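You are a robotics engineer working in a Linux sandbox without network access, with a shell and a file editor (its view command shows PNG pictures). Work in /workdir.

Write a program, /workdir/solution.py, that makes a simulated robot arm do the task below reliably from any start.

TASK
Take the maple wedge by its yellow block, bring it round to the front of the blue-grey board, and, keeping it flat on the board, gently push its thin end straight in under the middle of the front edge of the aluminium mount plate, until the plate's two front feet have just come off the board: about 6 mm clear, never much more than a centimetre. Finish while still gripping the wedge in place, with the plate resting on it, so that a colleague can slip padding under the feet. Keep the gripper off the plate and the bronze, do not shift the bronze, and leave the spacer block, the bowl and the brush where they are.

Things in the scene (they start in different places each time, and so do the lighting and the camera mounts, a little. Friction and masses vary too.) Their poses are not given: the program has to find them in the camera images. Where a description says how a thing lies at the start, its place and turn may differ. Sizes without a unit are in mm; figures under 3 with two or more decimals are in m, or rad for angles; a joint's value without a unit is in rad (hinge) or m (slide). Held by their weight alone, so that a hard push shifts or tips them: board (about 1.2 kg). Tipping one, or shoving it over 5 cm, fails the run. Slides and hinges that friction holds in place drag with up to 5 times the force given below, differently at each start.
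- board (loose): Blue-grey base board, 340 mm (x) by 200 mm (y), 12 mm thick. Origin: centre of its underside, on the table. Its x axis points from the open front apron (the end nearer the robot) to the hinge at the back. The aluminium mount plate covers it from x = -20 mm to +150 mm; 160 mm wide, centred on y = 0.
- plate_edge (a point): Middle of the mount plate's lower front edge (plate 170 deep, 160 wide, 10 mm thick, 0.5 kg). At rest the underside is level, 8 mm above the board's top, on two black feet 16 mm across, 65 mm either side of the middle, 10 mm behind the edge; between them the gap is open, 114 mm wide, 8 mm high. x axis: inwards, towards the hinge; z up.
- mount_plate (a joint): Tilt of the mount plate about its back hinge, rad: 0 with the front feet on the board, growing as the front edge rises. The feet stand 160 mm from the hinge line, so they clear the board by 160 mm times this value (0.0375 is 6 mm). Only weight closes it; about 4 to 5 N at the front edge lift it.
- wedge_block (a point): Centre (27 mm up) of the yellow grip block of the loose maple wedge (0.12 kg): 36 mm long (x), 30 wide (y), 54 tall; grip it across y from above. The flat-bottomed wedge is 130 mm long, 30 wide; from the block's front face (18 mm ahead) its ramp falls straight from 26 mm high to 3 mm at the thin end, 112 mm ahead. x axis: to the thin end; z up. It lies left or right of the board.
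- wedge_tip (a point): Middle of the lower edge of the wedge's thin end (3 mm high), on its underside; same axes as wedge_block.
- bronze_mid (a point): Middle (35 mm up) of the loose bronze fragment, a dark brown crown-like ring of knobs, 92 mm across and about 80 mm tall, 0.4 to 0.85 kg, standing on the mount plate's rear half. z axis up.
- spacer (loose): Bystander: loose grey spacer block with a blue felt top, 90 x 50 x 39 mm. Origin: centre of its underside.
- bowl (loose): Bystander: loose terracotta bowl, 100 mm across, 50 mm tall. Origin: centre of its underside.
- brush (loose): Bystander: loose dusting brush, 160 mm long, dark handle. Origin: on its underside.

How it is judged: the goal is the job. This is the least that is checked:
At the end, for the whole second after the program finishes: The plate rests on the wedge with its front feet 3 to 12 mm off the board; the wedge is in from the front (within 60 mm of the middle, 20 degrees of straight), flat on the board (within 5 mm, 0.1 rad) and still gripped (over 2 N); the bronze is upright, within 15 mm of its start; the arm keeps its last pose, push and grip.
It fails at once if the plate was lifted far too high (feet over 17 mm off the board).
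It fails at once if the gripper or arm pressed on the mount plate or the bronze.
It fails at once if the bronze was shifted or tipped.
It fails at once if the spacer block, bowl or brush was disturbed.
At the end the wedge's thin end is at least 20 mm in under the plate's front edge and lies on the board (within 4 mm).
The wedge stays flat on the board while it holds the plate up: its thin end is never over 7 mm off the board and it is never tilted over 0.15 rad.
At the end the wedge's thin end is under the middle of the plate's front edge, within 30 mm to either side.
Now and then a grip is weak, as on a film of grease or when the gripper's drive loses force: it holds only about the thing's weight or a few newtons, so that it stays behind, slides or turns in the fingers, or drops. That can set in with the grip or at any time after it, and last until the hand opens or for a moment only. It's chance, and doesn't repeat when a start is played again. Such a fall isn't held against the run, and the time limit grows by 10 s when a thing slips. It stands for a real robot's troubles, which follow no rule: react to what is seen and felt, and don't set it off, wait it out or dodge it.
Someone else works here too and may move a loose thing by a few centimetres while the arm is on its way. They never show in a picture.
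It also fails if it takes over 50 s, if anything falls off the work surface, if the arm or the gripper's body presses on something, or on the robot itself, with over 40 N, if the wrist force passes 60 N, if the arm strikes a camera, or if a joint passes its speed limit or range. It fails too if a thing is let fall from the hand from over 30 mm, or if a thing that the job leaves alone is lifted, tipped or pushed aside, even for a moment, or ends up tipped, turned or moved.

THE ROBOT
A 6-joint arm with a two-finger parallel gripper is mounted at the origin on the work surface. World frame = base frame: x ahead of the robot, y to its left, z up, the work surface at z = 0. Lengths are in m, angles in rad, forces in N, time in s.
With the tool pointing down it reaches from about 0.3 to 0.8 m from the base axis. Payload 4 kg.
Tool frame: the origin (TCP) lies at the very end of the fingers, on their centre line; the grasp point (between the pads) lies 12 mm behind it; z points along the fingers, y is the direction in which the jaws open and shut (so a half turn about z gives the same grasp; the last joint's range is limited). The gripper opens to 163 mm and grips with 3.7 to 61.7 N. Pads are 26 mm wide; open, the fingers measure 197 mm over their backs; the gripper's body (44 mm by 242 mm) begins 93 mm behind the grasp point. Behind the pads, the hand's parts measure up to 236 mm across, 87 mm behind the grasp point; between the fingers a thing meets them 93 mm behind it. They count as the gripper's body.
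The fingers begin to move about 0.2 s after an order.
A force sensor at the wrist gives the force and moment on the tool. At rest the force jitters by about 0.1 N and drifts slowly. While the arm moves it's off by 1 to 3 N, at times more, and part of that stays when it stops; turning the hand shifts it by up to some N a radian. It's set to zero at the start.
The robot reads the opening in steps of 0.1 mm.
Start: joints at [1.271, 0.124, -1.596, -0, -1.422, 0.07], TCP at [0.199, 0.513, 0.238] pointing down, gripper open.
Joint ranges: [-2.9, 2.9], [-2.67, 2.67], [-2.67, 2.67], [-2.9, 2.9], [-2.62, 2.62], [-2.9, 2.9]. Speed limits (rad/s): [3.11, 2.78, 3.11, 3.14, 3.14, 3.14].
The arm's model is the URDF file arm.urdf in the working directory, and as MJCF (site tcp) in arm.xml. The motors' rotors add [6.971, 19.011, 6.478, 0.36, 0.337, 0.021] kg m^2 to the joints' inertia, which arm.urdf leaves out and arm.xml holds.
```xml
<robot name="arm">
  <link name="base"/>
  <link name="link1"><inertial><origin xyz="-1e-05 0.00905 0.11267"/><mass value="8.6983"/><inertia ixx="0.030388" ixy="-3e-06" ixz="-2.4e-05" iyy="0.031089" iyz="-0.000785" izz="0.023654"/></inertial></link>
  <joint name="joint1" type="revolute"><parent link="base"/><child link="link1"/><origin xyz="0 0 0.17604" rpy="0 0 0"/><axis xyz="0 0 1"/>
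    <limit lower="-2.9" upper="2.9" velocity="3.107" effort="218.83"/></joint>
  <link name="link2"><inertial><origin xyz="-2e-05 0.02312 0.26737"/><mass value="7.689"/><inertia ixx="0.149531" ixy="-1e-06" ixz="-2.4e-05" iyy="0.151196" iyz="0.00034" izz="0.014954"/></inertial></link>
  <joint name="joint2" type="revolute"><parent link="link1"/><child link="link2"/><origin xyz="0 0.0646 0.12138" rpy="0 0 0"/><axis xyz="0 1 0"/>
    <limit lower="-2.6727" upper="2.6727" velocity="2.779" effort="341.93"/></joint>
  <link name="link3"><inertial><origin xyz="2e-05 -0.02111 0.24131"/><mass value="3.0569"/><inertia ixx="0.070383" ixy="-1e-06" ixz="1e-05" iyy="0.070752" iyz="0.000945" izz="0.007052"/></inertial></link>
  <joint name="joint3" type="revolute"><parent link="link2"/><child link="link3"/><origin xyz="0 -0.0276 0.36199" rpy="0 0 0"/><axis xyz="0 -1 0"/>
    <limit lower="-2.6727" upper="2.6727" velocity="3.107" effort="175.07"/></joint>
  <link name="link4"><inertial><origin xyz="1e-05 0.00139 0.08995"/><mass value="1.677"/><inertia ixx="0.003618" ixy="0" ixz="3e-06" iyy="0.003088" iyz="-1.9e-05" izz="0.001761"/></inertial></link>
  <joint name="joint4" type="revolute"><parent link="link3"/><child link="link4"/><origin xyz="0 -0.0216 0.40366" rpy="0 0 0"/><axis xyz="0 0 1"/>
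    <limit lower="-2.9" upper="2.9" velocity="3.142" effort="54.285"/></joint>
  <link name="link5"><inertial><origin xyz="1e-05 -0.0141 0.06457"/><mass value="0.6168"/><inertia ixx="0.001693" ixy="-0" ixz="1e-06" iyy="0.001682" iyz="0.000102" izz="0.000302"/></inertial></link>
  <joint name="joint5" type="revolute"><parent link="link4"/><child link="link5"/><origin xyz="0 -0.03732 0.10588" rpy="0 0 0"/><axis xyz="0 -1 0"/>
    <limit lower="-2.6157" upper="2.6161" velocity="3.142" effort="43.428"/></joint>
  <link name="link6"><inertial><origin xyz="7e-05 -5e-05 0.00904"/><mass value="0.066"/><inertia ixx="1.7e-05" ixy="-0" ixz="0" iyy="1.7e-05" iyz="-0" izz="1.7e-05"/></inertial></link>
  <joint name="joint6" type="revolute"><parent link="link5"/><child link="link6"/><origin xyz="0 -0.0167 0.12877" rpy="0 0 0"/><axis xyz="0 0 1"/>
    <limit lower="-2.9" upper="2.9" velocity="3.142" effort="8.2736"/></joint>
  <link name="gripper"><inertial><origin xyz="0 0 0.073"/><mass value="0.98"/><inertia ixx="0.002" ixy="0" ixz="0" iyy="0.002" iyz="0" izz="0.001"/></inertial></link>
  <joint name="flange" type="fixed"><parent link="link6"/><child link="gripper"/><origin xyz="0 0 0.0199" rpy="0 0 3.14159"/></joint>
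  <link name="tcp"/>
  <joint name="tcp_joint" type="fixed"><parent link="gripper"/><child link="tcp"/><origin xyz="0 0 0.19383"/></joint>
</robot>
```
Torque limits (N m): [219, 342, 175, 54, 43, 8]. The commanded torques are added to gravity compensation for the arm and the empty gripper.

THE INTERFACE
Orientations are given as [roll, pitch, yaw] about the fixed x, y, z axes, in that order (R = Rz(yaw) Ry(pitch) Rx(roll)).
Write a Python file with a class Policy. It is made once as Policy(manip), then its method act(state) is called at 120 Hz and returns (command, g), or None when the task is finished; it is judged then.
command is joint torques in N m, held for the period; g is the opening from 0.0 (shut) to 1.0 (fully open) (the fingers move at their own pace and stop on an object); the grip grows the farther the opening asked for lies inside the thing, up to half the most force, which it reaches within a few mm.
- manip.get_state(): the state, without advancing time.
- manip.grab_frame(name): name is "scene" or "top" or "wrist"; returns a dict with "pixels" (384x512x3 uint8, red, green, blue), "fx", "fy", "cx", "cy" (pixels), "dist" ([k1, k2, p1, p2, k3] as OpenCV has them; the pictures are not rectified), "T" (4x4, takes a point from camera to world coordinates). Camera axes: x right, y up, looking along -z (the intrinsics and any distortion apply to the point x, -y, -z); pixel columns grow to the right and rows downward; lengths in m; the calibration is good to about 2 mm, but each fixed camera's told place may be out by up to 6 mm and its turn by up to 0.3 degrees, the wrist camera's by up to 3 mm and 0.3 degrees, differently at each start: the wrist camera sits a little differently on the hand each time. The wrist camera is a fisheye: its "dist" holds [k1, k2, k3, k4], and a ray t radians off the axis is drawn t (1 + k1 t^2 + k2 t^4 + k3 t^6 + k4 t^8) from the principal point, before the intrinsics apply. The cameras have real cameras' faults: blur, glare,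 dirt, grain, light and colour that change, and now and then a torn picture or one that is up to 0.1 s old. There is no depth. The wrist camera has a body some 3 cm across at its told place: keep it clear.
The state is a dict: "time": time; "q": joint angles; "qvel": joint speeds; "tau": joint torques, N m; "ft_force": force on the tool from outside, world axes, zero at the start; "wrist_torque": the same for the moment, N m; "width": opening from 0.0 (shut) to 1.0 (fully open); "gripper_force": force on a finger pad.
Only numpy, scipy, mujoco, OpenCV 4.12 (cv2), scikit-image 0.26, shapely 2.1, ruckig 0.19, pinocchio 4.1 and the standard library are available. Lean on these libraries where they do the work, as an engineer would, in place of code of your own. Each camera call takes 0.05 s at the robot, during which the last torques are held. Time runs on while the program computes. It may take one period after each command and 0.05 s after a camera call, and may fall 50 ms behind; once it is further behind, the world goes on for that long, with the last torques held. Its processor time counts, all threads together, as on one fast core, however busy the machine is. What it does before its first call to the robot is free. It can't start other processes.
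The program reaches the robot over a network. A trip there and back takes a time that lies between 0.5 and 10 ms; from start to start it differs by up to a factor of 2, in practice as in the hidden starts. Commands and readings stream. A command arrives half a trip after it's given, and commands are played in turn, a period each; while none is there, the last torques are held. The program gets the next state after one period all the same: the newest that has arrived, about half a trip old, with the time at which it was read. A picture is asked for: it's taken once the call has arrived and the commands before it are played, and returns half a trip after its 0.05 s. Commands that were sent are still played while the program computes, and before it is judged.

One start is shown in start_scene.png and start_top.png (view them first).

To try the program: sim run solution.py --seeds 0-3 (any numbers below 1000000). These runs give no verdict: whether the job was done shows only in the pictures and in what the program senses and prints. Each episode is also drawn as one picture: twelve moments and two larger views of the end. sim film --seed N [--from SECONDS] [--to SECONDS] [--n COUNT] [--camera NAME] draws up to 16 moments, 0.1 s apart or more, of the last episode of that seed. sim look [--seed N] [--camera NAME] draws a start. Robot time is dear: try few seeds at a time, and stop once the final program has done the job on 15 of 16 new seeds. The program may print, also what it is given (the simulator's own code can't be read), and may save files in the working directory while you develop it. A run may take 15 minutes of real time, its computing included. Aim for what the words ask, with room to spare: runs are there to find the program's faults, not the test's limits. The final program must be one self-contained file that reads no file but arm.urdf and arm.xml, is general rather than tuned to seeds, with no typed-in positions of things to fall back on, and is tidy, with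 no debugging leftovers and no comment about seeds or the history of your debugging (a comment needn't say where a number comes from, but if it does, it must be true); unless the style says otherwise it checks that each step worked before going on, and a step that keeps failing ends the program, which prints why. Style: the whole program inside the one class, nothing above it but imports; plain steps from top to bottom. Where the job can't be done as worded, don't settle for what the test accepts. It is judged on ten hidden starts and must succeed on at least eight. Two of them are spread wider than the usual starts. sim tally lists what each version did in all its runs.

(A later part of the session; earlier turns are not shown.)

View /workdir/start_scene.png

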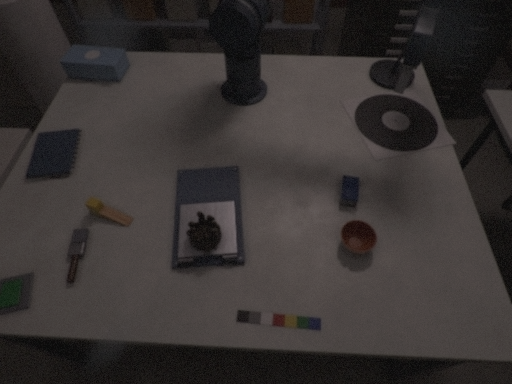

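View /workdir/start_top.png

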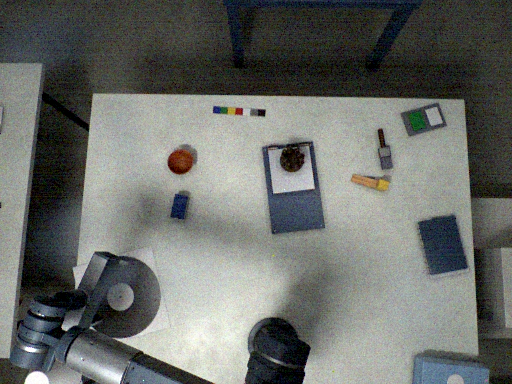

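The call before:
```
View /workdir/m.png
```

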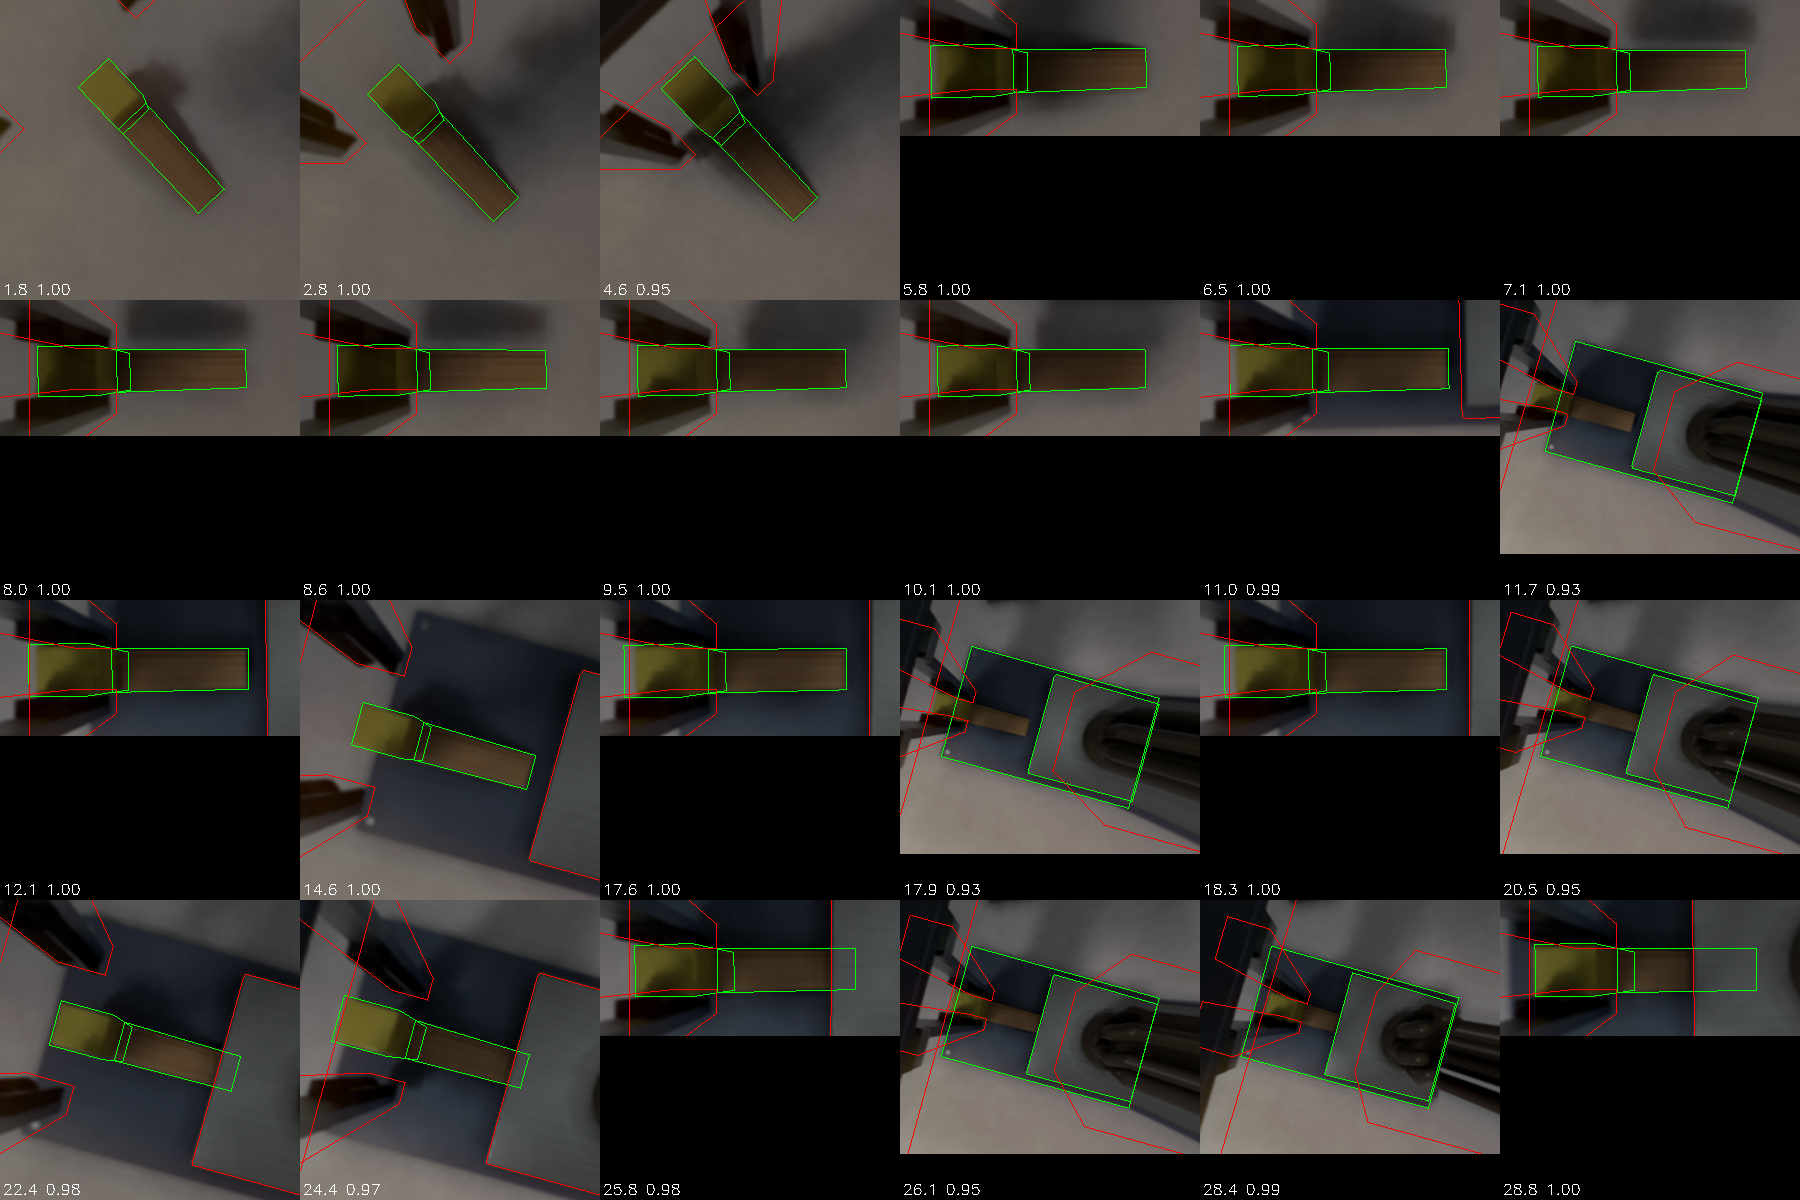

